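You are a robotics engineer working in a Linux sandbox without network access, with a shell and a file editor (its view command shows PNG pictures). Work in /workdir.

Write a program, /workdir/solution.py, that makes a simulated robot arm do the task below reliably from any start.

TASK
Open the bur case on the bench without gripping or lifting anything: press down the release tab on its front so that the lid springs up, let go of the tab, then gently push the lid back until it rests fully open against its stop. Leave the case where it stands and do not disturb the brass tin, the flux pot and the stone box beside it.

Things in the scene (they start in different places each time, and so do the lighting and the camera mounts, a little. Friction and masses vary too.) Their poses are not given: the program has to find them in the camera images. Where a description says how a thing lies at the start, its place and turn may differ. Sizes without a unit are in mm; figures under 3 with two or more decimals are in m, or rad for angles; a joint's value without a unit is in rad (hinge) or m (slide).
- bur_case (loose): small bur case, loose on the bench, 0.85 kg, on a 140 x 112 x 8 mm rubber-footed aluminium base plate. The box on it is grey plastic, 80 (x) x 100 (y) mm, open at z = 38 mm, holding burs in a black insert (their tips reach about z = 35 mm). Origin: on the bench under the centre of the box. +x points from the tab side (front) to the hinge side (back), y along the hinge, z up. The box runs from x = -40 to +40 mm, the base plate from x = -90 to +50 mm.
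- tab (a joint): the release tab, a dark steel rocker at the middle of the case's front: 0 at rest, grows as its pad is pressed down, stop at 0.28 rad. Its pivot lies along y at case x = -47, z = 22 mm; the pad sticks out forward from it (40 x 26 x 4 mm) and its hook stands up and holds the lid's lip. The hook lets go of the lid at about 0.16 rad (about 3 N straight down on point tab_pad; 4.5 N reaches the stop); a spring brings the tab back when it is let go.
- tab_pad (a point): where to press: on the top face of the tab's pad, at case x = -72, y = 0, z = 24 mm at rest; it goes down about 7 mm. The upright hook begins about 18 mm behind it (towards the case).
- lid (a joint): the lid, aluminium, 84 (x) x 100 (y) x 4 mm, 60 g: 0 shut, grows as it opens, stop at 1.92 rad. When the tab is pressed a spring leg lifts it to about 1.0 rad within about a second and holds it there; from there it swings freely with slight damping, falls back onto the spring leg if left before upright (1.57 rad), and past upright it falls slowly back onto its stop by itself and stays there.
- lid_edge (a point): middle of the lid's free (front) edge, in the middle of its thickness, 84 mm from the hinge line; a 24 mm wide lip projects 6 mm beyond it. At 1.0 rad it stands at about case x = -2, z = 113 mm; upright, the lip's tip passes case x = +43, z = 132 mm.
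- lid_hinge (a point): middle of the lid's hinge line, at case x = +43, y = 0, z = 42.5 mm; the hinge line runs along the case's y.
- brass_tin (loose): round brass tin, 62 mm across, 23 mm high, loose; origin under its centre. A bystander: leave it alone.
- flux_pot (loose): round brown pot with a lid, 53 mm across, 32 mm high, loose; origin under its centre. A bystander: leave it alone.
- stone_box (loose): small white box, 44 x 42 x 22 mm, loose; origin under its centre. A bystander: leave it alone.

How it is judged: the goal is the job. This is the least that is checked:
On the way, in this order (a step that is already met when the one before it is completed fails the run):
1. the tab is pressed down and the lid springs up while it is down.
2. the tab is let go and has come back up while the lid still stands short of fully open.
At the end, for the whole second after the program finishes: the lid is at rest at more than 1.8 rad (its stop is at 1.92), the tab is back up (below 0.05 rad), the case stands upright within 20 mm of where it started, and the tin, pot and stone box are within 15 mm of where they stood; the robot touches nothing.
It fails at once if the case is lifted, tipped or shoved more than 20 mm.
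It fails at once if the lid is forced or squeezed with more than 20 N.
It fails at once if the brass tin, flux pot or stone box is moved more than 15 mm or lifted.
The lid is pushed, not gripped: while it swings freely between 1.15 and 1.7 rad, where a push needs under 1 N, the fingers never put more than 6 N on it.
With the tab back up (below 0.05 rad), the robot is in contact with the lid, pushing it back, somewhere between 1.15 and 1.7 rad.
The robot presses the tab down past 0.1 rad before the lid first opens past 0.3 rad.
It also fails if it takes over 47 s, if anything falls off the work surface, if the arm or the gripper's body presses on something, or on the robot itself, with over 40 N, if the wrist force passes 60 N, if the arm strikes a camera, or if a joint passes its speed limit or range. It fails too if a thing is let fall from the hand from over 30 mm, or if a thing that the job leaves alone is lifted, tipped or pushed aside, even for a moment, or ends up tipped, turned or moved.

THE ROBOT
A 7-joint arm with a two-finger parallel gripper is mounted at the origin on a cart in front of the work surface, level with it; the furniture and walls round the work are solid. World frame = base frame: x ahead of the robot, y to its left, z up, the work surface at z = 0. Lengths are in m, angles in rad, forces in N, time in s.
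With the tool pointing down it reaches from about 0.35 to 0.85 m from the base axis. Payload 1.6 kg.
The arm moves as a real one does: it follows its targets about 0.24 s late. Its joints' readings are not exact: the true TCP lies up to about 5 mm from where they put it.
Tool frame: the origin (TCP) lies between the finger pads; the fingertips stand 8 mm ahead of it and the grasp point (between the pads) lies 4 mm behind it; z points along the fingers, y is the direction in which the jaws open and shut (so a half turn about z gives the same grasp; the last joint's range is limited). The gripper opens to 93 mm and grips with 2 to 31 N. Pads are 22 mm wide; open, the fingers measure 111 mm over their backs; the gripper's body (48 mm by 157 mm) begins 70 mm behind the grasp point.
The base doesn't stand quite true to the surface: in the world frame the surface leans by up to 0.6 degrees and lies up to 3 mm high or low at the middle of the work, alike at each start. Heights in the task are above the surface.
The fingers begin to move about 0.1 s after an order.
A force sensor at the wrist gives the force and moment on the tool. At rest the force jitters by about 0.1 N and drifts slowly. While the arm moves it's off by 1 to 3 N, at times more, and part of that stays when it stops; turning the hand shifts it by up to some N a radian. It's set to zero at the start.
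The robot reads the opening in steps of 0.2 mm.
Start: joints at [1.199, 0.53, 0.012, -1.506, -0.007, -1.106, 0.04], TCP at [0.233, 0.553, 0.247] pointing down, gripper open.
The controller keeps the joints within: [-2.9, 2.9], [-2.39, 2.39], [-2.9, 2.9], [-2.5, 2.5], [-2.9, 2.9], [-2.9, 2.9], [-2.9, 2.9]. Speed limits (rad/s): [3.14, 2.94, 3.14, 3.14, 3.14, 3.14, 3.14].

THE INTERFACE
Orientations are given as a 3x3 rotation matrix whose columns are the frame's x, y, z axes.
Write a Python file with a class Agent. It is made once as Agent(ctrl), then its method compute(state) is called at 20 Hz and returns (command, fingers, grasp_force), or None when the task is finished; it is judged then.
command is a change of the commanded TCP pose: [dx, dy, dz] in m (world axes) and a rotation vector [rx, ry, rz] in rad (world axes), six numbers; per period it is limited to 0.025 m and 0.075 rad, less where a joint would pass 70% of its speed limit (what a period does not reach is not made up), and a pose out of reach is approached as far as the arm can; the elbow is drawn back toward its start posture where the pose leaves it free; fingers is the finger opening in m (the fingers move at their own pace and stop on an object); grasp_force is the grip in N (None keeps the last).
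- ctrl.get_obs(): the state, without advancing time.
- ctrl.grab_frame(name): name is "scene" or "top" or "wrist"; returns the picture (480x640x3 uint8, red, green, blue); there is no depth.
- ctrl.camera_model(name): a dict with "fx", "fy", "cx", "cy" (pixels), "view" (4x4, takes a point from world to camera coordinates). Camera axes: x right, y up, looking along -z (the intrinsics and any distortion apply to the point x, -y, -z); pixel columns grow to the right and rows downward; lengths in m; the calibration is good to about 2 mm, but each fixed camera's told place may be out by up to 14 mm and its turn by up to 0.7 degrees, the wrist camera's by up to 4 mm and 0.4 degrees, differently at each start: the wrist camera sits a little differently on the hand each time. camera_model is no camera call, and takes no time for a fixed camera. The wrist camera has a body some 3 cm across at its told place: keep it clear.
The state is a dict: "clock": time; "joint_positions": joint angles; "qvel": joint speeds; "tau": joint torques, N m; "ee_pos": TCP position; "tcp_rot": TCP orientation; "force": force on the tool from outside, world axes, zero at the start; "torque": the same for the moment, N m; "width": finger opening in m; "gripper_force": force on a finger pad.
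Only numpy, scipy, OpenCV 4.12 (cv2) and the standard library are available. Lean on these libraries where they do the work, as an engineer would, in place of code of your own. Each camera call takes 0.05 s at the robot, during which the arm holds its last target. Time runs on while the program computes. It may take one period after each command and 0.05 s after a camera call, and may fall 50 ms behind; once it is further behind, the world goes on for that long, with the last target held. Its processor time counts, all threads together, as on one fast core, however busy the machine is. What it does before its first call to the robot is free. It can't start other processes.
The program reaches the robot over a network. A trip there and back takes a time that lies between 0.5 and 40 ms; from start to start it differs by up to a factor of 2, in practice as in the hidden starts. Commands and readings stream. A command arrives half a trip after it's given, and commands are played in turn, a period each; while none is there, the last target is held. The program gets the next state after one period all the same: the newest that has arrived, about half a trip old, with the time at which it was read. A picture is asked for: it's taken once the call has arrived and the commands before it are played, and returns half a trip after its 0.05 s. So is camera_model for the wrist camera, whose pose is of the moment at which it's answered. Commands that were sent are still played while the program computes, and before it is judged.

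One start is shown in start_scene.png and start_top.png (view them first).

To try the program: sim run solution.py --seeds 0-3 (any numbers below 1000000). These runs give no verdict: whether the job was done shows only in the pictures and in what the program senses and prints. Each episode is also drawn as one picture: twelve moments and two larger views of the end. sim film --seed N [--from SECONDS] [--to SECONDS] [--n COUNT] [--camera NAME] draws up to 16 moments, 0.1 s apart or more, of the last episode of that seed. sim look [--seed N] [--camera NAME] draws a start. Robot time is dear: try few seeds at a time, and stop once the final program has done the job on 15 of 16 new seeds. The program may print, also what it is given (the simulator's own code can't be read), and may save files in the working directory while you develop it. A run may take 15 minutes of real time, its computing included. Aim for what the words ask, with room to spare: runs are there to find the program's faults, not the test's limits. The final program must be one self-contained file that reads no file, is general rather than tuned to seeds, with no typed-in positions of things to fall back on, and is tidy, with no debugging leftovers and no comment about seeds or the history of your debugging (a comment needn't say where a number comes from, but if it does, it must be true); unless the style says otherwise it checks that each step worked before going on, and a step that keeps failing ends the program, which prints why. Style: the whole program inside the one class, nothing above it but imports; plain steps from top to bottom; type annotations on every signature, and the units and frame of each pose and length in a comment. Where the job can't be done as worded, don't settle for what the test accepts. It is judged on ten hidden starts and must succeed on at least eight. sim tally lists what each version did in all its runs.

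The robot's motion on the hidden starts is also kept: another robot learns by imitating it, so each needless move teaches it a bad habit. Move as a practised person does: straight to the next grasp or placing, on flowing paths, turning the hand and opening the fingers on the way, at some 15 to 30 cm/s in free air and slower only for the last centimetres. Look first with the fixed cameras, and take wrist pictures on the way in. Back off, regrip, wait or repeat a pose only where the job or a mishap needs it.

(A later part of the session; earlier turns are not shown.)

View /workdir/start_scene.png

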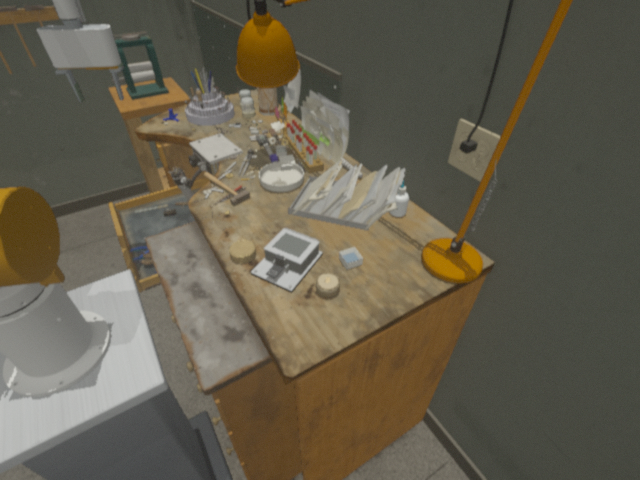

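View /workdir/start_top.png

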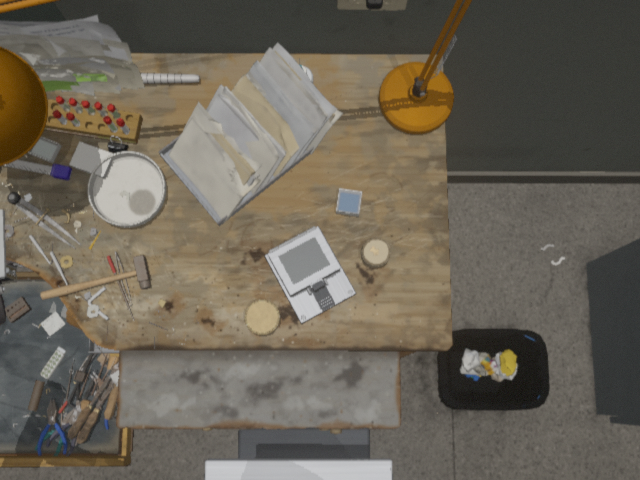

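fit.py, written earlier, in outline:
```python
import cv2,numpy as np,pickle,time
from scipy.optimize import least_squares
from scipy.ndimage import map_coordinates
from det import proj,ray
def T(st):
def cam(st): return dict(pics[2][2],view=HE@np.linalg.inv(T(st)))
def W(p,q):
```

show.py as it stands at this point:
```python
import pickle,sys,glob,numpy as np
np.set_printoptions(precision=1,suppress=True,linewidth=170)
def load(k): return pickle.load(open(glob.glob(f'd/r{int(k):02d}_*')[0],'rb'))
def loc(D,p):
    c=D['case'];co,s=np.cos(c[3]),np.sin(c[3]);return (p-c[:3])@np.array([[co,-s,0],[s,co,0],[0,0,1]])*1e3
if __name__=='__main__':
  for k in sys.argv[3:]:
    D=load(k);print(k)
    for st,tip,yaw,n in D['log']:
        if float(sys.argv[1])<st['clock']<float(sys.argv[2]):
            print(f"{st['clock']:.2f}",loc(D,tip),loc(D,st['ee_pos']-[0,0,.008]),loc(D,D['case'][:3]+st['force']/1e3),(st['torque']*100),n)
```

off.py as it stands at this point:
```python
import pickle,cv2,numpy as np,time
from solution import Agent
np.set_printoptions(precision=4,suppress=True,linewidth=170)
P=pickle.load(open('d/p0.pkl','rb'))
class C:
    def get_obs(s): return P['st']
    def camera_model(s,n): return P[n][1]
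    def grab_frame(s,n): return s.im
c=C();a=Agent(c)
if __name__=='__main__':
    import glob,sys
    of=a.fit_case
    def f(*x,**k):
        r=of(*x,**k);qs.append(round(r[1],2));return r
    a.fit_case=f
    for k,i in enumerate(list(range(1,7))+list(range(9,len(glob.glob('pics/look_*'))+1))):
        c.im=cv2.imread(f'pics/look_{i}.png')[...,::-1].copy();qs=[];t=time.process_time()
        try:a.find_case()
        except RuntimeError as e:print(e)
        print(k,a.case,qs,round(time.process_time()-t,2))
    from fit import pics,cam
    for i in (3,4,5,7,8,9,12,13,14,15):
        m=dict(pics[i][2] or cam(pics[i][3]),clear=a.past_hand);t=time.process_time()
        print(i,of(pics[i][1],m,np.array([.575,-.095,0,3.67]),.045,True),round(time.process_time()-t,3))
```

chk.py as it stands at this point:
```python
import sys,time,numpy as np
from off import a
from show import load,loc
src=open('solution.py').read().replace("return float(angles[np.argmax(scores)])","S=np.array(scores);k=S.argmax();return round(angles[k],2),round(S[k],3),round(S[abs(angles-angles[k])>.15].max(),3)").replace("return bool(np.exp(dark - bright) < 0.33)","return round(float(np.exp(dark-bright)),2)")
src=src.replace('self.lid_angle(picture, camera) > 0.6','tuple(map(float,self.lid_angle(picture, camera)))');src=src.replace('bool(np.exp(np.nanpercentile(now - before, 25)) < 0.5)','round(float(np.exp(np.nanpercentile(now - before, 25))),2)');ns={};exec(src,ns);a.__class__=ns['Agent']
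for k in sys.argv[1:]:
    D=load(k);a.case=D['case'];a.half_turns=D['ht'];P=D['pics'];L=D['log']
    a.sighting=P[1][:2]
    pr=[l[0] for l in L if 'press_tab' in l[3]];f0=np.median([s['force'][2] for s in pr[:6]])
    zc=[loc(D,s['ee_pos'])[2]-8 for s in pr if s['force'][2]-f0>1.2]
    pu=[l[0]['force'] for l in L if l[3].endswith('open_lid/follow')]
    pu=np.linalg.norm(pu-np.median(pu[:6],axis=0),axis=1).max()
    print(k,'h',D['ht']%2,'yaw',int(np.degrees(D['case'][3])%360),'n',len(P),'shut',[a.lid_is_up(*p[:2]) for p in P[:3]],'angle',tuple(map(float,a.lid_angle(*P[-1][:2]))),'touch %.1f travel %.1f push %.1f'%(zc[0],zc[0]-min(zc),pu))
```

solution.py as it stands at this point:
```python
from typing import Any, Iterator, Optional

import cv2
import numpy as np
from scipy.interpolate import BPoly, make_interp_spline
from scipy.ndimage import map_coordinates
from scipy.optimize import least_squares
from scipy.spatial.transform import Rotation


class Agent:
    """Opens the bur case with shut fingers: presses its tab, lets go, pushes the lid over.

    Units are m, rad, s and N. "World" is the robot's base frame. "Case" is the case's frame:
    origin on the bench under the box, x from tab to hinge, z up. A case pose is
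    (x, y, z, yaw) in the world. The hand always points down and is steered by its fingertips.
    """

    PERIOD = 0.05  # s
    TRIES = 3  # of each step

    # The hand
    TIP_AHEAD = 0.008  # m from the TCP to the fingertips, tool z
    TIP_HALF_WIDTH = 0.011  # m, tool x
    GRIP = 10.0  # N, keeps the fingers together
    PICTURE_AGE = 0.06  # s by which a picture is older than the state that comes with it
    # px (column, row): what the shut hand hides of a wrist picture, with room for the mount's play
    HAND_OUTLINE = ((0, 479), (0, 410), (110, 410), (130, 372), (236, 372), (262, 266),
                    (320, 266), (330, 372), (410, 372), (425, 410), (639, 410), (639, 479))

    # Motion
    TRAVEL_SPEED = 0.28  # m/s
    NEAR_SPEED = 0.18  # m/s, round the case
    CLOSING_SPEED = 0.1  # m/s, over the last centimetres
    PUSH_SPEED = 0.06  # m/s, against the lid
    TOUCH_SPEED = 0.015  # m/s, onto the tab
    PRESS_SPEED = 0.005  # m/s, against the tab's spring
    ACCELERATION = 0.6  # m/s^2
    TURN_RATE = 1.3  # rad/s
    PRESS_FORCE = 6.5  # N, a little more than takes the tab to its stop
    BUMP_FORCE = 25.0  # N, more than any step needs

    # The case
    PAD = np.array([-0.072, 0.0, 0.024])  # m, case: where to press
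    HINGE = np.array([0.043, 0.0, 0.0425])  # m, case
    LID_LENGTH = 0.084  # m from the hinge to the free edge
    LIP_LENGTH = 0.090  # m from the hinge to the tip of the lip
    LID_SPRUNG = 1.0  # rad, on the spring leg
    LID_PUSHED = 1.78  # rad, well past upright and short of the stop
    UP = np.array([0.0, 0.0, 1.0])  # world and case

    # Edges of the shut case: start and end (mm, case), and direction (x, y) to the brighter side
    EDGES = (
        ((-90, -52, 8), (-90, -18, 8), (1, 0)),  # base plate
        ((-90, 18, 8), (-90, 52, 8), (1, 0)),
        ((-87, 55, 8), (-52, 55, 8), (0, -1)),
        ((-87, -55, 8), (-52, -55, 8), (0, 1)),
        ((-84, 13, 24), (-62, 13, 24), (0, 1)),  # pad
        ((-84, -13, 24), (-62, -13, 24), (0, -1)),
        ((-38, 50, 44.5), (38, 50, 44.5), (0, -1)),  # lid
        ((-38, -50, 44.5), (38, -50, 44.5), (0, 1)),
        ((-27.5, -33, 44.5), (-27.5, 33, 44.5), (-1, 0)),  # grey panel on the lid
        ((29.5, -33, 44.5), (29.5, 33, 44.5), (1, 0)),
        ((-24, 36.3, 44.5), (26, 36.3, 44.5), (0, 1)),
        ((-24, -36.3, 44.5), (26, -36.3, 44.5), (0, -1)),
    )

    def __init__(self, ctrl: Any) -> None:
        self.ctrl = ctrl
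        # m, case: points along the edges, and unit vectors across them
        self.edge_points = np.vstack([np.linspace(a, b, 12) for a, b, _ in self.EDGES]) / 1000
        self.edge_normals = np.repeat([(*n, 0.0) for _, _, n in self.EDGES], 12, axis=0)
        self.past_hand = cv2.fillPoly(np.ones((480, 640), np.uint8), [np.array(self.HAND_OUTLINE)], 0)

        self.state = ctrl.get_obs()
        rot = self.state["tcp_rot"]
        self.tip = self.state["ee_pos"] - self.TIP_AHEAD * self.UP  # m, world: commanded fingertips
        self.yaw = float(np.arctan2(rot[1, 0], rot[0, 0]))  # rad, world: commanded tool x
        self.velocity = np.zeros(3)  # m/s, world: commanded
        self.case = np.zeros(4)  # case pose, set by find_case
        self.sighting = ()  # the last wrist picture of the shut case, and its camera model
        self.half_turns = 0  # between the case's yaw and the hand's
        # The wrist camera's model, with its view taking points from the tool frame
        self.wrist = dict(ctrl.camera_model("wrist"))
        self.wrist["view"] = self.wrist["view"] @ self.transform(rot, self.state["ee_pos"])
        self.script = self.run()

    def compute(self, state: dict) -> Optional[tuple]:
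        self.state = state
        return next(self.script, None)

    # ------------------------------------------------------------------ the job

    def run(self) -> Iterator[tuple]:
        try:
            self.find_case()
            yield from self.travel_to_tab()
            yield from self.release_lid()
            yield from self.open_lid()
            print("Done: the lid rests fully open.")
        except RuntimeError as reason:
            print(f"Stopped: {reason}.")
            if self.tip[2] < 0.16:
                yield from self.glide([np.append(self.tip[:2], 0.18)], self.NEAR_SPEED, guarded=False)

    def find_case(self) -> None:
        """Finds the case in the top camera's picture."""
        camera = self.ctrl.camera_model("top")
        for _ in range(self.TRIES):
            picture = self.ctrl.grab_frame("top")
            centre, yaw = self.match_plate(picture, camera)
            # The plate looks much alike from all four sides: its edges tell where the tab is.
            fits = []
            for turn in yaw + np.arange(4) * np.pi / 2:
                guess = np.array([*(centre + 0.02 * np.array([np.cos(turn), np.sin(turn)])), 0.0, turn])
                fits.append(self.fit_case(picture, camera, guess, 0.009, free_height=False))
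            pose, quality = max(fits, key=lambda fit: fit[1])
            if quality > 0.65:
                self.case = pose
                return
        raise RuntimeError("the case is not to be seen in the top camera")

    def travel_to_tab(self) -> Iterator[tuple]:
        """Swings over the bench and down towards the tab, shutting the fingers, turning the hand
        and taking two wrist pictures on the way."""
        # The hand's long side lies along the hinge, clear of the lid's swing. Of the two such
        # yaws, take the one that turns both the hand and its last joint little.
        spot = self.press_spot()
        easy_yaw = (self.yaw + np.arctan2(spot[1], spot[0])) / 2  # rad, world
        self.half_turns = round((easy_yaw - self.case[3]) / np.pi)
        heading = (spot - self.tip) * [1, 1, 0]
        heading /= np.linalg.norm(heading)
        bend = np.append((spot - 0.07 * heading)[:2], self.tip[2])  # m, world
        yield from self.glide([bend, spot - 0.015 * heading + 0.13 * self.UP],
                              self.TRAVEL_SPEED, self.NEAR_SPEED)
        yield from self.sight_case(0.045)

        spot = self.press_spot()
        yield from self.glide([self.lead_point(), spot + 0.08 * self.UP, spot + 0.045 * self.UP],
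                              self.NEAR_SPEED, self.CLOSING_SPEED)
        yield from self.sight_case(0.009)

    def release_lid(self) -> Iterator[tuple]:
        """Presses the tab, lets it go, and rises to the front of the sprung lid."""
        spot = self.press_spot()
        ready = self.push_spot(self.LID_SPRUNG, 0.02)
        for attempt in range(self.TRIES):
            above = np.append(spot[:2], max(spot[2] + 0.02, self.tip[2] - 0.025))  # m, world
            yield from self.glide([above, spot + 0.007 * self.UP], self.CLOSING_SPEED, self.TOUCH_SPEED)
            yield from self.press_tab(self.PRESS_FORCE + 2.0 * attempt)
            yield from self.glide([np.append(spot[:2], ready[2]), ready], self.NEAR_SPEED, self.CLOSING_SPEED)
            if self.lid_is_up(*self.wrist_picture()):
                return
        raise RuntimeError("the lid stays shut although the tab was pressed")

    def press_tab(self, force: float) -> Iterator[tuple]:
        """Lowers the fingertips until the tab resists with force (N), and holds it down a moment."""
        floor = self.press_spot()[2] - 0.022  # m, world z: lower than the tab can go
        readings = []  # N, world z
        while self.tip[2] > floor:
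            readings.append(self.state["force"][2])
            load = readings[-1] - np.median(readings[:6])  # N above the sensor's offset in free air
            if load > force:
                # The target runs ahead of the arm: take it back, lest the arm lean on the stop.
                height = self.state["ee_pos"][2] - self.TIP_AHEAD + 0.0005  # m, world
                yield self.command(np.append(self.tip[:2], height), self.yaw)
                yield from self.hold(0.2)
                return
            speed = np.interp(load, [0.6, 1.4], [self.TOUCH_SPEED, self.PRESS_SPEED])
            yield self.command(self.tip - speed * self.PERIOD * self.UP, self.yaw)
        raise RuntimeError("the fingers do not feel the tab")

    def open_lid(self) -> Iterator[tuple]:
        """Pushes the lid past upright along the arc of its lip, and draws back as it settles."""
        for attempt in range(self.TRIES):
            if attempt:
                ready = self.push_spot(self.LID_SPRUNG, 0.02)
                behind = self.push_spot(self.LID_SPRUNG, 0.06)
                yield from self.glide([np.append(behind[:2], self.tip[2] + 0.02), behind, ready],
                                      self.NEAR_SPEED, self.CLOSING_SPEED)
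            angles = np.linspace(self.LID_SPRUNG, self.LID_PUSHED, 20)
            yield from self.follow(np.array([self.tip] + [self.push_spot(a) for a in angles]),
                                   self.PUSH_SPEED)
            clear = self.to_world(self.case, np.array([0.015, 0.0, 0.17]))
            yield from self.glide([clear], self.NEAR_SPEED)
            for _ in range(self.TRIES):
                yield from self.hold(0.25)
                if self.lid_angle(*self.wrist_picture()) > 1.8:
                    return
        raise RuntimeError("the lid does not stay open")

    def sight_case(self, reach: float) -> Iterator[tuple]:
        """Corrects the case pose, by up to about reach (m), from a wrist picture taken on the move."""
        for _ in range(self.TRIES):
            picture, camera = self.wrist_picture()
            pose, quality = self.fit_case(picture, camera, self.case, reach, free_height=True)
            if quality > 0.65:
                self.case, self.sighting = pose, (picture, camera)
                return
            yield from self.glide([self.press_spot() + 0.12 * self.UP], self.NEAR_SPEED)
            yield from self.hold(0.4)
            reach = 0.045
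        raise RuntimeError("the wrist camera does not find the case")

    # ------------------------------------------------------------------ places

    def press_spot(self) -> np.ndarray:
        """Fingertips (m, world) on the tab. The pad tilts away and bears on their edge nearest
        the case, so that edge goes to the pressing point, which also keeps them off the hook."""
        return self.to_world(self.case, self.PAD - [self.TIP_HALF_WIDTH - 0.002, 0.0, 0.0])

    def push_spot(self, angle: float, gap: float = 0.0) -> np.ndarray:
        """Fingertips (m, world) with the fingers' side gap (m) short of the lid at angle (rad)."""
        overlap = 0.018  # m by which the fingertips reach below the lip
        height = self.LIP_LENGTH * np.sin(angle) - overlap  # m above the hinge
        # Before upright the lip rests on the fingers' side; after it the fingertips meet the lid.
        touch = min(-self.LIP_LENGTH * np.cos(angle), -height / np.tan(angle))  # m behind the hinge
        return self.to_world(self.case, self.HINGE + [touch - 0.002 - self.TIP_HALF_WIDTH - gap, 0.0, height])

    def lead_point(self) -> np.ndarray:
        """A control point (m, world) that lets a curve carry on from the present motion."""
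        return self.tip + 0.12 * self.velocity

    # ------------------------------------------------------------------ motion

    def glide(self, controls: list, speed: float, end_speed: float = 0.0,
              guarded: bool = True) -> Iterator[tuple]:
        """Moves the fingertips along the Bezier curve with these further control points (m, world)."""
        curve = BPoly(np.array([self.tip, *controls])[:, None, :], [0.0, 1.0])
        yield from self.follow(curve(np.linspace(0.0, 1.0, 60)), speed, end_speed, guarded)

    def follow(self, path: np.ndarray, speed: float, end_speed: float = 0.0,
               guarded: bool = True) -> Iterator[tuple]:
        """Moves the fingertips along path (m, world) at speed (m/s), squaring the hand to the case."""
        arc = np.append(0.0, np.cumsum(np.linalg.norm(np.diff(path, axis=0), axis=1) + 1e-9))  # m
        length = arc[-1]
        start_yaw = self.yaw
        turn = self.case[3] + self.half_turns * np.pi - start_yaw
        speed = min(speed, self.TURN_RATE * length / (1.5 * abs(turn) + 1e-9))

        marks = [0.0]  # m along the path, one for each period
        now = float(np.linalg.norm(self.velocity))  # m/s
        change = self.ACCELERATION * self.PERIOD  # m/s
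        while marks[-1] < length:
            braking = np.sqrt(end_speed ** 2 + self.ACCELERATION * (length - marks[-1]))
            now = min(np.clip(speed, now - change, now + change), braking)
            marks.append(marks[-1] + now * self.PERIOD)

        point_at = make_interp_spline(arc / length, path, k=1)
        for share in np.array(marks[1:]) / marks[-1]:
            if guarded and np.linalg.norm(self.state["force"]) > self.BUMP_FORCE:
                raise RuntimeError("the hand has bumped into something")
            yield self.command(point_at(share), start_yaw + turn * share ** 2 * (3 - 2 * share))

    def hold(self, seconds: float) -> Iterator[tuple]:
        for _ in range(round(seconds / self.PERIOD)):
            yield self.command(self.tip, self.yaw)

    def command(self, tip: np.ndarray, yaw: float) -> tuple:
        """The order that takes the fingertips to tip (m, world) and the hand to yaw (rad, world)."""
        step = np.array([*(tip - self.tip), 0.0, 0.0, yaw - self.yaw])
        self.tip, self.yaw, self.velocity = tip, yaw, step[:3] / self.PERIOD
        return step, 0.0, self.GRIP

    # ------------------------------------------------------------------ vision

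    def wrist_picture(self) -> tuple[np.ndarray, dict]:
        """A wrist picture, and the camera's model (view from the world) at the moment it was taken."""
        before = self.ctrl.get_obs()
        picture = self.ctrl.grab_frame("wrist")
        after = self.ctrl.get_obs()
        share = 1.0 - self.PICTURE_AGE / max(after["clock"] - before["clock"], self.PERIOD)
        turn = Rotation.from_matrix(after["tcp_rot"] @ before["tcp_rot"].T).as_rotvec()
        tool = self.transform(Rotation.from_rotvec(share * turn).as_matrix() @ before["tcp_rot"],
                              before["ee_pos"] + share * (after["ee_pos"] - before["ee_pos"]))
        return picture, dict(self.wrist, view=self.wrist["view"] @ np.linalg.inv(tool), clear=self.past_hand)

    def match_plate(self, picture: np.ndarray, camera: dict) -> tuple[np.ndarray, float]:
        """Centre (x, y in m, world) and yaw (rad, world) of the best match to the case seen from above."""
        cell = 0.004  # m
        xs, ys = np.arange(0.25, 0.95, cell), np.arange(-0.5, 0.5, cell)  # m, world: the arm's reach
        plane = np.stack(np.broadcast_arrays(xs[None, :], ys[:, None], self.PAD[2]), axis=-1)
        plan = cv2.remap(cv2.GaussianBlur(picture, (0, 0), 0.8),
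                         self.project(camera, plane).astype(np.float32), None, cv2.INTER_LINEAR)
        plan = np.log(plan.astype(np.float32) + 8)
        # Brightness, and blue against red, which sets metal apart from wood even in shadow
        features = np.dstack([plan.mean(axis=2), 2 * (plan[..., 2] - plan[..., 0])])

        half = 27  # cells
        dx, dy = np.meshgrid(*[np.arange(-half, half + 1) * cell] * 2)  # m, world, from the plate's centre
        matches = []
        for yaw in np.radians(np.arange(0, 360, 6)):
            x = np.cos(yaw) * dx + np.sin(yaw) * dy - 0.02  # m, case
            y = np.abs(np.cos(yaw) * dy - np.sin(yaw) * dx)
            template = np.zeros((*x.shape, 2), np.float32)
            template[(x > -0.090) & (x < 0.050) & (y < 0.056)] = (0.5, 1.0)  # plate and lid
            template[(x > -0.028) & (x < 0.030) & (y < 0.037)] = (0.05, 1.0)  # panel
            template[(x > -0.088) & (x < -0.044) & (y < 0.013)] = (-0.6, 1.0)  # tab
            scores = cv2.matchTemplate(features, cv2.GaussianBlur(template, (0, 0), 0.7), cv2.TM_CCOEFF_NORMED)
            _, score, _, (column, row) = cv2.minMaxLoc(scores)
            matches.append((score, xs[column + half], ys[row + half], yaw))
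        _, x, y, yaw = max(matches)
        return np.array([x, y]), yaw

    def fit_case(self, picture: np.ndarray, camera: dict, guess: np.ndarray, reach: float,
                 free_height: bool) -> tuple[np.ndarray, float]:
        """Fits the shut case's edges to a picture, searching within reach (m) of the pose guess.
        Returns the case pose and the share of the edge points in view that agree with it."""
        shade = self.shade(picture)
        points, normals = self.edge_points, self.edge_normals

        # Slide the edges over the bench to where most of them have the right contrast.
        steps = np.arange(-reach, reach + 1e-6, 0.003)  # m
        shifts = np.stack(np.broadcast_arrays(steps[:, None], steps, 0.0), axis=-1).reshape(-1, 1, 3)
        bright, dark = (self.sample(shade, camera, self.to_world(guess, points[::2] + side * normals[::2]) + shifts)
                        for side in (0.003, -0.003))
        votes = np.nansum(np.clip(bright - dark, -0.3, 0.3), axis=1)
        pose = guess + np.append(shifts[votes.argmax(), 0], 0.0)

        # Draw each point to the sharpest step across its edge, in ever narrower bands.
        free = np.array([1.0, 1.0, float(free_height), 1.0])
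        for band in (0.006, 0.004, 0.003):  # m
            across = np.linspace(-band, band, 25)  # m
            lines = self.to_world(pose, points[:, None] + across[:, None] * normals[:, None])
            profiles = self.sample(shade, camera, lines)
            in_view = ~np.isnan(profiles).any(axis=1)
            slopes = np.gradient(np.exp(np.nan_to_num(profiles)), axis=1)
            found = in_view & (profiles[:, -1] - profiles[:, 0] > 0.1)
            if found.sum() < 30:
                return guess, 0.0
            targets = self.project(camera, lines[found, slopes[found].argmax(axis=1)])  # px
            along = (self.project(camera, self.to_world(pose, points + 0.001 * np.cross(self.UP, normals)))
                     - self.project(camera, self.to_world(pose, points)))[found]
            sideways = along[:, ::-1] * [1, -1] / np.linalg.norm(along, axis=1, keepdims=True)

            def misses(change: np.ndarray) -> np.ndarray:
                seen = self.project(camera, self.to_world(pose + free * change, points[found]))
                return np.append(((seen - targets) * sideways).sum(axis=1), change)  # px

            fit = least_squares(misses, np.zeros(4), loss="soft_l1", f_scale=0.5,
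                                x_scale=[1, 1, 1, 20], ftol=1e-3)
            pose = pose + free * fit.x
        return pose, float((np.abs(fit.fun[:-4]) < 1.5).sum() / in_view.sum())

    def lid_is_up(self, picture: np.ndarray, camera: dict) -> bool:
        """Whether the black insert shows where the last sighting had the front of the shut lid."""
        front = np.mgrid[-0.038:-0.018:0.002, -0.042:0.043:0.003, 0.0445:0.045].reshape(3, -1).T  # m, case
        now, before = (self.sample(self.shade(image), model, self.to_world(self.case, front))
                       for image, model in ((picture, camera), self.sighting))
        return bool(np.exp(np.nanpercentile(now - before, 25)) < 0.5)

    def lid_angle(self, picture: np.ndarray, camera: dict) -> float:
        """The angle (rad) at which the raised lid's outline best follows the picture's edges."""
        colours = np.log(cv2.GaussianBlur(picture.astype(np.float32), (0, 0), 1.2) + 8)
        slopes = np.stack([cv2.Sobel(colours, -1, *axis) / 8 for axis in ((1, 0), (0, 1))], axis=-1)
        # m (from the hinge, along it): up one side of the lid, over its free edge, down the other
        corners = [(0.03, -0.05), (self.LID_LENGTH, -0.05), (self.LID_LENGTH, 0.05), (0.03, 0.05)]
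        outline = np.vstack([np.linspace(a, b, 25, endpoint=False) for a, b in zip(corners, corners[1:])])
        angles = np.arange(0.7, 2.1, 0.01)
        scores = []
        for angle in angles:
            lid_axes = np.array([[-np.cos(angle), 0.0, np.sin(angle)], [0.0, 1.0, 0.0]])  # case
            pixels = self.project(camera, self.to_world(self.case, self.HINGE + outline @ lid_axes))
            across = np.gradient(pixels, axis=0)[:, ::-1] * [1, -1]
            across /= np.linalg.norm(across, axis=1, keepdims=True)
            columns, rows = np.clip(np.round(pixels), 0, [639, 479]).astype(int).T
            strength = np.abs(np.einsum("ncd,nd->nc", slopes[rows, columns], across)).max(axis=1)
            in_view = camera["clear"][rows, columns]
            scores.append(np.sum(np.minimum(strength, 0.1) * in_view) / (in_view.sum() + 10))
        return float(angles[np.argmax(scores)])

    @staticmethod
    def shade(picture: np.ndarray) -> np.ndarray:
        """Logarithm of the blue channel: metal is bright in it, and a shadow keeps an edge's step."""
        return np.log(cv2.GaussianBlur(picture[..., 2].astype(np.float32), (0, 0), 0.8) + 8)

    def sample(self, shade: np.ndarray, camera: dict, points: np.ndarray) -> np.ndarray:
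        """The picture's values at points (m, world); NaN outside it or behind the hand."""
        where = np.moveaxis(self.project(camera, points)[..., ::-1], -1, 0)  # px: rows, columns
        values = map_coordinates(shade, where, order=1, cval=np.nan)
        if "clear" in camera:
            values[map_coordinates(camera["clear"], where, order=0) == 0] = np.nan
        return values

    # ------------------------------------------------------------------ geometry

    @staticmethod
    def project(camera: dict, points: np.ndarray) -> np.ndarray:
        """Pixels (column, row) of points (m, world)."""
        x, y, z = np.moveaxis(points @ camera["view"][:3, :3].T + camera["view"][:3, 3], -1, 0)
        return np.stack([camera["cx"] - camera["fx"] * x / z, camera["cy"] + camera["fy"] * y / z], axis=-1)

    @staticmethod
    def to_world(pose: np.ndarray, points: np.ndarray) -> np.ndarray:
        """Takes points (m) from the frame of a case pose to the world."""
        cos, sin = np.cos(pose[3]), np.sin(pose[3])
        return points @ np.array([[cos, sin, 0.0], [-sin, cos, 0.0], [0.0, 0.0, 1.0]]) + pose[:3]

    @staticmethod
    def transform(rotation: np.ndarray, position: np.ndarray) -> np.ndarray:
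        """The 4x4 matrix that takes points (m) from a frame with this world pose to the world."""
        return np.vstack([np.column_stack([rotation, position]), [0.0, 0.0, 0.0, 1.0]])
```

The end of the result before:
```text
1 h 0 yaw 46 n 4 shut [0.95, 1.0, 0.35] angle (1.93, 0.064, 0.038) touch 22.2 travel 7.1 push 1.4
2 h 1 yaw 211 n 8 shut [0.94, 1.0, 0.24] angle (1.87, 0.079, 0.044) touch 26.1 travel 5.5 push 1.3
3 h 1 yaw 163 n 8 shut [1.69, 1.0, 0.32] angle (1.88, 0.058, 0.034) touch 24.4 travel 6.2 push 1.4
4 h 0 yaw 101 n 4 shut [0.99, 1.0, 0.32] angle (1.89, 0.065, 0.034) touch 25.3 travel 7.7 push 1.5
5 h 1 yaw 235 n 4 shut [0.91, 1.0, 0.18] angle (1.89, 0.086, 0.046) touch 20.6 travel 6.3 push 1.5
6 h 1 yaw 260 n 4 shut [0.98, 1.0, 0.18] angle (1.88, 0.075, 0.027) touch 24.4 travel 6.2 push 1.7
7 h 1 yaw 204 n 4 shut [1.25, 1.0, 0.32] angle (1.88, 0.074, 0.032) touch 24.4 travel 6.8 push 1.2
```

```bash
cd /workdir; sed -i 's/before, 25)) < 0.5)/before, 25)) < 0.6)/' solution.py; sed -i 's/25)) < 0.5)/25)) < 0.6)/' chk.py; cat > sweep.py <<'E'
from fit import *
from show import load
from off import a
xs=np.arange(.5,.85,.001);ys=np.arange(-.2,.2,.001)
V=[(pics[i][1],pics[i][2]) for i in (5,8,9)]
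for k in (2,): V+=[p[:2] for p in load(k)['pics'][:3]]
zs=np.arange(-.01,.17,.003);C=[]
for z in zs:
    g=np.stack(np.broadcast_arrays(xs[None],ys[:,None],z),-1);I=[]
    for im,m in V:
        uv=proj(m,g).astype('f4');o=cv2.remap(im.astype('f4'),uv,None,1,borderValue=(np.nan,)*3);I.append(o)
    I=np.array(I);n=(~np.isnan(I[...,0])).sum(0);v=np.nanstd(I,0).mean(-1);v[n<3]=15
    C.append(cv2.blur(np.minimum(v,15),(11,11)))
H=zs[np.argmin(C,0)]
o=cv2.applyColorMap(np.clip(H/.16*255,0,255).astype('u1'),cv2.COLORMAP_JET)
for k in (2,5,6,7):
    c=load(k)['case'];q=W(c,np.array([[-105,-78,0],[-57,-78,0],[-57,78,0],[-105,78,0]])*1e-3)
    cv2.polylines(o,[((q[:,:2]-[.5,-.2])*1e3).astype('i4')],True,(255,255,255))
g=np.stack(np.broadcast_arrays(xs[None],ys[:,None],H),-1);t=cv2.remap(V[0][0][...,::-1].copy(),proj(V[0][1],g).astype('f4'),None,1)
bar=cv2.applyColorMap(np.repeat(np.linspace(0,255,400).astype('u1')[:,None],20,1),cv2.COLORMAP_JET)
cv2.imwrite('m.png',cv2.resize(np.hstack([o,bar,t])[::-1],None,fx=2,fy=2))
for y in range(-90,130,20): print(y,(H[y+200,80:260:10]*1e3).astype(int))
E
python3 sweep.py 2>/dev/null; sim film --seed 7 --from 5.2 --to 6.2 --n 4 --camera scene; python3 show.py 4.4 6 6
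```

View /workdir/m.png

```text
-90 [ 80 -10 -10  11  14   4  44 -10 -10 -10 -10  86  -7  41   0   8 116 107]
-70 [ 32   2  14  34  59  19 -10 -10 -10 -10   2   4 -10  34  83 155  98 149]
-50 [  4 169  -4   4 -10   0   2  -7   2 -10   4  74  44  62  34  98  95  92]
-30 [ 34  11   0 -10 -10  -4  -4  32  86 -10  34  28 152 101 110  95  86  86]
-10 [ -7 -10   0  28  53  11   0 -10  59  26  23  68 107  98 101 104  17 -10]
10 [ -7  41  -7   8  47  83 -10  14  26  80 101 116  68  71  83  98  47  34]
30 [  4  14 -10  17  49   8 158  28 152 161  74  74  92 119  71  71  38  11]
50 [ 38  74 -10   8 131  -4  14 122 128  89  92  28  47  62  56  26  19 -10]
70 [  2 -10  74  71  74  89  92  77 107  68  74 122  80   2   8 -10 -10 -10]
90 [ 62  62  68  74  77  86  92  56  68  83  59  68  68  19 -10 -10 -10 -10]
110 [ 34  44  53  56  59  62  26  26  23  47  65  41 -10  -4 -10 -10 -10 -10]
picture: /workdir/pics/part_1_7.png
6
4.42 [-81.   -0.   28.7] [-81.1  -0.3  37.2] [0.5 0.5 0.1] [ 1.3  0.5 -1.2] release_lid/press_tab
4.47 [-81.  -0.  28.] [-81.   -0.3  34.8] [-0.3  0.5 -0.6] [ 1.1 -0.1  0.6] release_lid/press_tab
4.52 [-81.   -0.   27.2] [-81.   -0.2  33.2] [ 0.1 -0.3  0.1] [-0.3 -0.2 -0.2] release_lid/press_tab
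4.57 [-81.   -0.   26.5] [-81.  -0.  32.] [-0.2 -0.1  0.4] [-0.8  0.4  0.2] release_lid/press_tab
4.62 [-81.   -0.   25.7] [-81.    0.2  31.1] [-0.2 -0.3 -0.1] [1.2 0.3 1.4] release_lid/press_tab
4.67 [-81.  -0.  25.] [-81.    0.3  30.3] [-0.  -0.2 -0. ] [ 2.4  0.1 -0. ] release_lid/press_tab
4.72 [-81.   -0.   24.2] [-81.1   0.4  29.5] [-0.3  0.   0.4] [-1.5  0.7 -0.6] release_lid/press_tab
4.77 [-81.   -0.   23.5] [-81.1   0.4  28.6] [-0.4 -0.4  0.2] [ 0.1  0.3 -0.4] release_lid/press_tab
4.82 [-81.   -0.   22.7] [-81.1   0.3  27.7] [-0.  -0.4  0.5] [ 0.6 -1.5 -0.4] release_lid/press_tab
4.87 [-81.  -0.  22.] [-81.1   0.3  26.8] [-0.2 -0.3  0.1] [-0.3  1.8 -0.5] release_lid/press_tab
4.92 [-81.   -0.   21.2] [-81.    0.2  26. ] [ 0.4 -0.2  0.2] [-0.3 -0.7  0.8] release_lid/press_tab
4.97 [-81.   -0.   20.5] [-81.    0.2  25.1] [ 0.1 -0.1  0.6] [ 2.  -0.6  0.8] release_lid/press_tab
5.02 [-81.   -0.   20.2] [-81.1   0.2  24.4] [-0.3 -0.4  2.4] [ 6.6  6.8 -1.5] release_lid/press_tab
5.07 [-81.  -0.  20.] [-81.1   0.2  23.7] [-0.2 -0.9  2.4] [ 6.7 11.6 -1.7] release_lid/press_tab
5.12 [-81.   -0.   19.7] [-81.1   0.2  23. ] [-0.5 -0.8  3. ] [ 7.8 10.7 -2.6] release_lid/press_tab
5.17 [-81.   -0.   19.5] [-81.1   0.2  22.3] [-0.2 -0.7  2.9] [ 7.9 13.3 -0.4] release_lid/press_tab
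5.22 [-81.   -0.   19.2] [-81.1   0.2  21.7] [-0.2 -0.9  3.3] [ 5.7 12.7 -0.4] release_lid/press_tab
5.27 [-81.  -0.  19.] [-81.    0.2  21.2] [-0.2 -0.7  3.7] [ 4.8 14.3 -1.6] release_lid/press_tab
5.32 [-81.   -0.   18.7] [-81.    0.2  20.7] [ 0.  -1.1  3.6] [ 4.5 14.7  0.9] release_lid/press_tab
5.37 [-81.   -0.   18.5] [-81.    0.2  20.4] [-0.  -1.   3.7] [ 3.6 15.2  0.5] release_lid/press_tab
5.42 [-81.   -0.   18.2] [-81.    0.2  20.1] [-0.3 -0.9  4. ] [ 3.4 16.6 -0.8] release_lid/press_tab
5.47 [-81.  -0.  18.] [-80.9   0.2  19.8] [-0.3 -0.8  4. ] [ 3.2 17.2 -0.7] release_lid/press_tab
5.52 [-81.   -0.   17.7] [-80.9   0.2  19.5] [-0.2 -1.   4.4] [ 0.6 16.8 -1.3] release_lid/press_tab
5.57 [-81.   -0.   17.5] [-80.9   0.2  19.3] [-0.2 -1.1  4.2] [-1.  17.8 -0.4] release_lid/press_tab
5.62 [-81.   -0.   17.2] [-80.8   0.2  19. ] [ 0.2 -1.1  4.5] [-3.  18.5 -2.1] release_lid/press_tab
5.67 [-81.  -0.  17.] [-80.8   0.2  18.7] [ 0.4 -0.8  4.5] [-5.9 19.2 -0.4] release_lid/press_tab
5.72 [-81.   -0.   16.7] [-80.8   0.2  18.4] [ 0.5 -0.8  4.8] [-9.1 19.  -1.3] release_lid/press_tab
5.77 [-81.   -0.   18.8] [-80.7   0.2  18.3] [ 0.2 -1.4  8.1] [-4.3 26.5 -1.6] release_lid/press_tab
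5.82 [-81.   -0.   18.8] [-80.7   0.3  18.2] [ 0.1 -1.9  9.4] [-1.8 36.8  1.2] release_lid/press_tab/hold
5.87 [-81.   -0.   18.8] [-80.7   0.3  18.2] [-0.1 -2.   9.9] [-2.3 40.9 -2.8] release_lid/press_tab/hold
5.92 [-81.   -0.   18.8] [-80.7   0.3  18.2] [-0.2 -2.4 10.1] [-0.5 45.6 -3.8] release_lid/press_tab/hold
5.97 [-81.   -0.   18.8] [-80.7   0.3  18.1] [-0.2 -2.6 10.3] [-2.1 51.4 -1.7] release_lid/press_tab/hold
```

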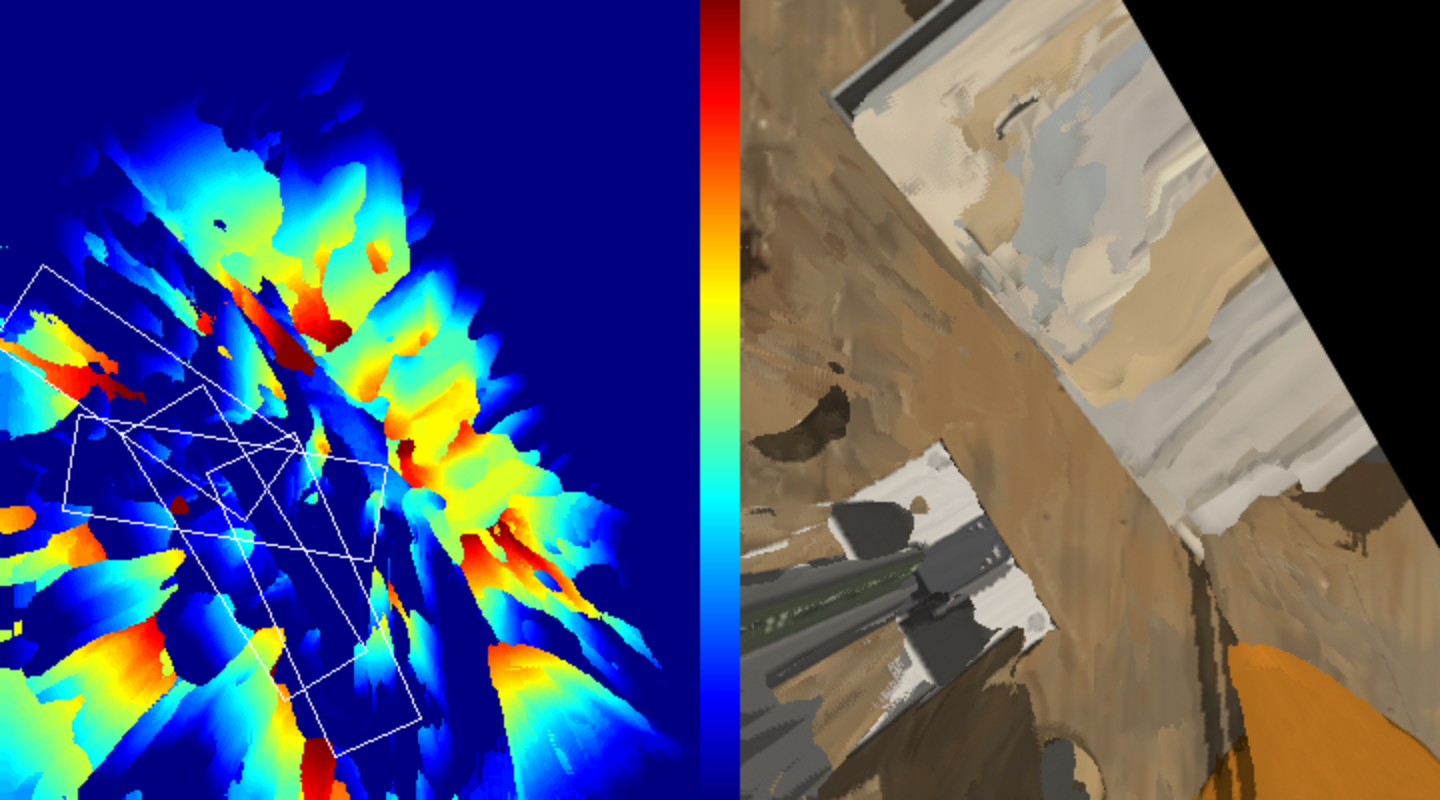

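```bash
cd /workdir; time (for s in $(seq 30 129); do sim look --seed $s --camera top >/dev/null; done); ls pics | grep -c look; cat > dist.py <<'E'
from off import *
import glob
ids=list(range(1,7))+sorted(int(f.split('_')[1][:-4]) for f in glob.glob('pics/look_*'))[8:]
ref=cv2.imread('pics/look_3.png',0);sift=cv2.SIFT_create();mask=np.zeros_like(ref);mask[60:350,:440]=255
kr,dr=sift.detectAndCompute(ref,mask)
import pickle
m=pickle.load(open('d/ex.pkl','rb'))[1][0][2];P['top']=(None,m)
of=a.fit_case
def f(*x,**k):
    r=of(*x,**k);qs.append(round(r[1],2));return r
a.fit_case=f;out=[]
for k,i in enumerate(ids):
    im=cv2.imread(f'pics/look_{i}.png');kk,dd=sift.detectAndCompute(cv2.cvtColor(im,6),None)
    M=[x for x,y in cv2.BFMatcher().knnMatch(dr,dd,k=2) if x.distance<.75*y.distance]
    H,_=cv2.estimateAffinePartial2D(np.float32([kk[x.trainIdx].pt for x in M]),np.float32([kr[x.queryIdx].pt for x in M]),ransacReprojThreshold=2)
    c.im=cv2.warpAffine(im,H,(640,480),flags=cv2.INTER_CUBIC)[...,::-1].copy();qs=[]
    try:a.find_case()
    except RuntimeError as e:print(k,e,qs);continue
    p=a.case+[-.0185,-.009,0,0]
    A,B=np.array([.567,.143]),np.array([.73,-.079])
    t=np.linspace(0,2*np.pi,40);q=np.stack([-.081+.024*np.cos(t),np.sign(np.sin(t))*.0545+.024*np.sin(t),0*t],1)
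    w=a.to_world(p,q)[:,:2];u=np.clip((w-A)@(B-A)/((B-A)@(B-A)),0,1);d=w-A-u[:,None]*(B-A)
    cl=(np.linalg.norm(d,axis=1)*np.sign(d@[-.806,-.592])).min()
    s=sorted(qs);out.append((cl*1e3,k,*p[:2],np.degrees(p[3])%360,s[-1],s[-2]))
out=np.array(sorted(out));print(out[:12]);print(out.min(0),out.max(0),len(out))
E
python3 dist.py
```

```text
132
[[  7.4262 109.       0.6217  -0.1329 276.1274   0.97     0.43  ]
 [ 11.7293  84.       0.5861  -0.1075 244.9694   0.99     0.42  ]
 [ 12.6101  98.       0.6068  -0.1319 265.7275   0.97     0.48  ]
 [ 16.1284   7.       0.5949  -0.1249 260.6854   0.97     0.41  ]
 [ 20.6376  24.       0.5653  -0.0878 199.2528   0.98     0.48  ]
 [ 28.0571  90.       0.5607  -0.0932 200.4209   0.99     0.5   ]
 [ 28.3888  73.       0.514   -0.02   209.535    0.99     0.49  ]
 [ 29.4018  13.       0.5022  -0.0079 224.8308   0.99     0.49  ]
 [ 30.6517  66.       0.5693  -0.093  213.9542   0.99     0.49  ]
 [ 36.8433   9.       0.5819  -0.1324 204.8462   0.97     0.48  ]
 [ 39.0332  23.       0.523   -0.0632 235.7219   1.       0.59  ]
 [ 39.4198  76.       0.5244  -0.0704 245.0567   1.       0.53  ]]
[ 7.4262  0.      0.4446 -0.1701  0.1615  0.84    0.38  ] [267.3351 129.       0.6217   0.092  358.5217   1.       0.59  ] 130

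real	4m1.075s
user	0m2.620s
sys	0m0.715s
```

```bash
cd /workdir; python3 - <<'E'
s=open('solution.py').read()
a=s.index('    def run(self)'); b=s.index('    # ------------------------------------------------------------------ places')
s=s[:a]+'''    def run(self) -> Iterator[tuple]:
        try:
            self.find_case()
            yield from self.travel_to_case()
            yield from self.release_lid()
            yield from self.open_lid()
        except RuntimeError as reason:
            print(f"Stopped: {reason}.")
            if self.tip[2] < self.CLEAR_HEIGHT:
                above = np.append(self.tip[:2], self.CLEAR_HEIGHT)  # m, world
                yield from self.glide([above], self.NEAR_SPEED, guarded=False)

    def find_case(self) -> None:
        """Finds the case in the top camera's picture."""
        camera = self.ctrl.camera_model("top")
        for _ in range(self.TRIES):
            picture = self.ctrl.grab_frame("top")
            centre, yaw = self.match_plate(picture, camera)
            # The plate looks much alike from all four sides: the edges tell where the tab is.
            poses, qualities = [], []
            for turn in yaw + np.arange(4) * np.pi / 2:
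                origin = self.to_world(np.array([*centre, 0.0, turn]), -self.PLATE_CENTRE)  # m, world
                pose, quality = self.fit_case(picture, camera, np.append(origin, turn), 0.009, free_height=False)
                poses.append(pose)
                qualities.append(quality)
            if max(qualities) > self.GOOD_FIT:
                self.case = poses[np.argmax(qualities)]
                return
        raise RuntimeError("the top camera does not find the case")

    def travel_to_case(self) -> Iterator[tuple]:
        """Swings over the bench and down towards the tab, shutting the fingers and turning the hand."""
        # The hand's long side lies along the hinge, clear of the lid's swing. Of the two such
        # yaws, take the one that turns both the hand and its last joint little.
        spot = self.press_spot()
        easy_yaw = (self.yaw + np.arctan2(spot[1], spot[0])) / 2  # rad, world
        self.half_turns = round((easy_yaw - self.case[3]) / np.pi)
        heading = (spot - self.tip) * [1, 1, 0]
        heading /= np.linalg.norm(heading)
        bend = np.append((spot - 0.07 * heading)[:2], self.tip[2])  # m, world: stay high until here
        lookout = spot - 0.015 * heading + 0.13 * self.UP  # m, world
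        yield from self.glide([bend, lookout], self.TRAVEL_SPEED, self.NEAR_SPEED)
        yield from self.sight_case(self.FAR_SEARCH)

    def release_lid(self) -> Iterator[tuple]:
        """Comes down on the tab, presses it, lets it go, and rises to the front of the sprung lid."""
        for attempt in range(self.TRIES):
            # Control points in m, world, ever lower over the tab
            spot = self.press_spot()
            yield from self.glide([self.lead_point(), spot + 0.08 * self.UP, spot + 0.045 * self.UP],
                                  self.NEAR_SPEED, self.CLOSING_SPEED)
            yield from self.sight_case(self.NEAR_SEARCH)
            spot = self.press_spot()
            yield from self.glide([self.lead_point(), spot + 0.02 * self.UP, spot + 0.007 * self.UP],
                                  self.CLOSING_SPEED, self.TOUCH_SPEED)

            yield from self.press_tab(self.PRESS_FORCE + 2.0 * attempt)

            ready = self.push_spot(self.LID_SPRUNG, 0.02)  # m, world
            yield from self.glide([np.append(spot[:2], ready[2]), ready], self.NEAR_SPEED, self.CLOSING_SPEED)
            if self.lid_is_up(*self.wrist_picture()):
                return
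            print("The lid is still shut.")
        raise RuntimeError("pressing the tab does not release the lid")

    def press_tab(self, force: float) -> Iterator[tuple]:
        """Lowers the fingertips until the tab resists with force (N), and holds it down a moment."""
        floor = self.press_spot()[2] - 0.022  # m, world z: lower than the tab can go
        readings = []  # N, world z
        while self.tip[2] > floor:
            readings.append(self.state["force"][2])
            load = readings[-1] - np.median(readings[:6])  # N above the sensor's offset in free air
            if load > force:
                break
            speed = np.interp(load, [0.6, 1.4], [self.TOUCH_SPEED, self.PRESS_SPEED])  # m/s
            yield self.command(self.tip - speed * self.PERIOD * self.UP, self.yaw)
        # The target runs ahead of the arm: take it back, so that the arm does not lean on the stop.
        height = self.state["ee_pos"][2] - self.TIP_AHEAD + 0.0005  # m, world z
        yield self.command(np.append(self.tip[:2], height), self.yaw)
        yield from self.hold(0.2)

    def open_lid(self) -> Iterator[tuple]:
        """Pushes the lid past upright along the arc of its lip, and draws back as it settles on its stop."""
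        arc = [self.push_spot(angle) for angle in np.linspace(self.LID_SPRUNG, self.LID_PUSHED, 20)]  # m, world
        clear = self.to_world(self.case, np.array([0.015, 0.0, self.CLEAR_HEIGHT]))  # m, world: over the box
        for attempt in range(self.TRIES):
            if attempt:  # the lid has fallen back: go over it and down in front of it
                front = self.push_spot(self.LID_SPRUNG, 0.06)  # m, world
                yield from self.glide([np.append(front[:2], clear[2]), front, self.push_spot(self.LID_SPRUNG, 0.02)],
                                      self.NEAR_SPEED, self.PUSH_SPEED)
            yield from self.follow(np.array([self.tip, *arc]), self.PUSH_SPEED)
            yield from self.glide([clear], self.NEAR_SPEED)
            for _ in range(self.TRIES):
                yield from self.hold(0.25)
                angle = self.lid_angle(*self.wrist_picture())
                if angle > self.LID_OPEN:
                    print(f"Done: the lid is open, seen at {angle:.2f} rad.")
                    return
            print(f"The lid stands at only {angle:.2f} rad.")
        raise RuntimeError("the lid does not stay open")

    def sight_case(self, reach: float) -> Iterator[tuple]:
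        """Corrects the case pose, by up to about reach (m), from a wrist picture taken on the move."""
        for _ in range(self.TRIES):
            picture, camera = self.wrist_picture()
            pose, quality = self.fit_case(picture, camera, self.case, reach, free_height=True)
            if quality > self.GOOD_FIT:
                self.case, self.sighting = pose, (picture, camera)
                return
            print("The wrist picture does not show the case clearly.")
            lookout = self.press_spot() + 0.12 * self.UP  # m, world
            yield from self.glide([lookout], self.NEAR_SPEED)
            yield from self.hold(0.4)
            reach = self.FAR_SEARCH
        raise RuntimeError("the wrist camera does not find the case")

'''+s[b:]
s=s.replace('''    # The case
''','''    # The case
    PLATE_CENTRE = np.array([-0.02, 0.0, 0.0])  # m, case
''').replace('''    UP = np.array([0.0, 0.0, 1.0])  # world and case

''','''    LID_OPEN = 1.8  # rad, beyond which it counts as open
    CLEAR_HEIGHT = 0.17  # m above the bench: fingertips there clear the upright lid
    UP = np.array([0.0, 0.0, 1.0])  # world and case

    # Vision
    GOOD_FIT = 0.65  # share of the edge points in view that must agree with a pose
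    FAR_SEARCH = 0.045  # m, covers the top camera's error
    NEAR_SEARCH = 0.009  # m, covers the error left after a wrist picture
''')
s=s.replace("np.sin(yaw) * dy - 0.02  # m, case","np.sin(yaw) * dy + self.PLATE_CENTRE[0]  # m, case")
s=s.replace('''        return self.to_world(self.case, self.PAD - [self.TIP_HALF_WIDTH - 0.002, 0.0, 0.0])''','''        back = self.TIP_HALF_WIDTH - 0.002  # m along case -x; the edge lies just past the point
        return self.to_world(self.case, self.PAD - [back, 0.0, 0.0])''')
s=s.replace('''        return self.to_world(self.case, self.HINGE + [touch - 0.002 - self''','''        touch -= 0.002  # m, half the lid's thickness
        return self.to_world(self.case, self.HINGE + [touch - self''')
s=s.replace("return self.tip + 0.12 * self.velocity","return self.tip + 0.12 * self.velocity  # 0.12 s ahead")
s=s.replace("        length = arc[-1]\n        start_yaw = self.yaw\n        turn = self.case[3] + self.half_turns * np.pi - start_yaw\n","        length = arc[-1]  # m\n        start_yaw = self.yaw  # rad, world\n        turn = self.case[3] + self.half_turns * np.pi - start_yaw  # rad\n")
s=s.replace("self.ACCELERATION * (length - marks[-1]))","self.ACCELERATION * (length - marks[-1]))  # m/s, at half rate")
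s=s.replace('''        bright, dark = (self.sample(shade, camera, self.to_world(guess, points[::2] + side * normals[::2]) + shifts)
                        for side in (0.003, -0.003))''','''        bright, dark = (self.sample(shade, camera, self.to_world(guess, points[::2] + side * normals[::2]) + shifts)
                        for side in (0.003, -0.003))  # m to either side of the edges''')
s=s.replace("        shifts = np.stack(np.broadcast_arrays(steps[:, None], steps, 0.0), axis=-1).reshape(-1, 1, 3)","        shifts = np.stack(np.broadcast_arrays(steps[:, None], steps, 0.0), axis=-1).reshape(-1, 1, 3)  # m, world")
s=s.replace('''            def misses(change: np.ndarray) -> np.ndarray:
''','''            def misses(change: np.ndarray) -> np.ndarray:
                """Distances (px) of the edges from their targets, then a faint pull on the pose's change."""
''').replace("sum(axis=1), change)  # px","sum(axis=1), change)")
s=s.replace('np.sin(yaw) * dx)\n','np.sin(yaw) * dx)  # m, case\n')
open('solution.py','w').write(s)
E
awk 'length>120' solution.py; cat solution.py dbg_tail.py > dbg.py; cp dbg.py fault.py; cat >> fault.py <<'E'
    n1=n2=n3=0
    def press_tab(s,force):
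        s.n1+=1
        if s.n1==1: yield from s.hold(.2)
        else: yield from super().press_tab(force)
    def follow(s,path,speed,*a):
        if speed==s.PUSH_SPEED:
            s.n2+=1
            if s.n2==1: path=path[:9]
        yield from super().follow(path,speed,*a)
    def fit_case(s,*a,**k):
        p,q=super().fit_case(*a,**k)
        if k['free_height']:
            s.n3+=1
            if s.n3==1: q=0
        return p,q
E
sim run fault.py --seeds 4,8; sim run dbg.py --seeds 109,84,21; python3 chk.py 10 11 12
```

```text
seed 4: ran (16.22 s, 0.2 s of it while the program computed)
  peaks (forces smoothed over 0.04 s; joint_speed as a share of its limit): {'wrist_N': 13.12, 'joint_speed': 0.21}
  printed:
    The wrist picture does not show the case clearly.
    The lid is still shut.
    The lid stands at only 0.98 rad.
    Done: the lid is open, seen at 1.89 rad.
    r08_2726_71 half 0 q7 -0.08 []
seed 8: ran (17.23 s, 0.18 s of it while the program computed)
  peaks (forces smoothed over 0.04 s; joint_speed as a share of its limit): {'wrist_N': 11.36, 'joint_speed': 0.17}
  printed:
    The wrist picture does not show the case clearly.
    The lid is still shut.
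    The lid stands at only 1.00 rad.
    Done: the lid is open, seen at 1.90 rad.
    r09_2725_3391 half 1 q7 -0.51 []
seed 4 drawn, picture: /workdir/pics/film_12_4.png
seed 8 drawn, picture: /workdir/pics/film_12_8.png
2 run
seed 109: ran (10.77 s, 0.18 s of it while the program computed)
  peaks (forces smoothed over 0.04 s; joint_speed as a share of its limit): {'wrist_N': 9.48, 'joint_speed': 0.28}
  printed:
    Done: the lid is open, seen at 1.90 rad.
    r10_2760_4804 half 1 q7 -1.84 [([0.6209, -0.1462, 0.0, 4.827], 0.94), ([0.6262, -0.128, -0.003, 4.8034], 1.0), ([0.6274, -0.1301, -0.0022, 4.8048], 0.99)]
seed 84: ran (10.39 s, 0.17 s of it while the program computed)
  peaks (forces smoothed over 0.04 s; joint_speed as a share of its limit): {'wrist_N': 11.15, 'joint_speed': 0.18}
  printed:
    Done: the lid is open, seen at 1.87 rad.
    r11_2764_4269 half 1 q7 -1.31 [([0.5965, -0.1074, 0.0, 4.2764], 0.99), ([0.5868, -0.1071, -0.0047, 4.275], 0.97), ([0.5875, -0.1081, -0.0051, 4.2695], 1.0)]
seed 21: ran (10.17 s, 0.17 s of it while the program computed)
  peaks (forces smoothed over 0.04 s; joint_speed as a share of its limit): {'wrist_N': 13.28, 'joint_speed': 0.2}
  printed:
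    Done: the lid is open, seen at 1.90 rad.
    r12_2766_673 half 0 q7 -0.57 [([0.4936, 0.0729, 0.0, 0.6712], 0.9), ([0.4782, 0.0581, -0.0034, 0.6744], 0.94), ([0.4788, 0.0574, -0.0021, 0.6739], 0.91)]
seed 21 drawn, picture: /workdir/pics/film_15_21.png
seed 84 drawn, picture: /workdir/pics/film_15_84.png
seed 109 drawn, picture: /workdir/pics/film_15_109.png
3 run
10 h 1 yaw 275 n 4 shut [0.96, 1.0, 0.2] angle (1.9, 0.072, 0.029) touch 23.8 travel 6.7 push 1.4
11 h 1 yaw 244 n 4 shut [0.99, 1.0, 0.16] angle (1.87, 0.068, 0.031) touch 26.9 travel 6.1 push 1.3
12 h 0 yaw 38 n 4 shut [1.05, 1.0, 0.22] angle (1.9, 0.07, 0.043) touch 24.7 travel 7.0 push 1.6
```

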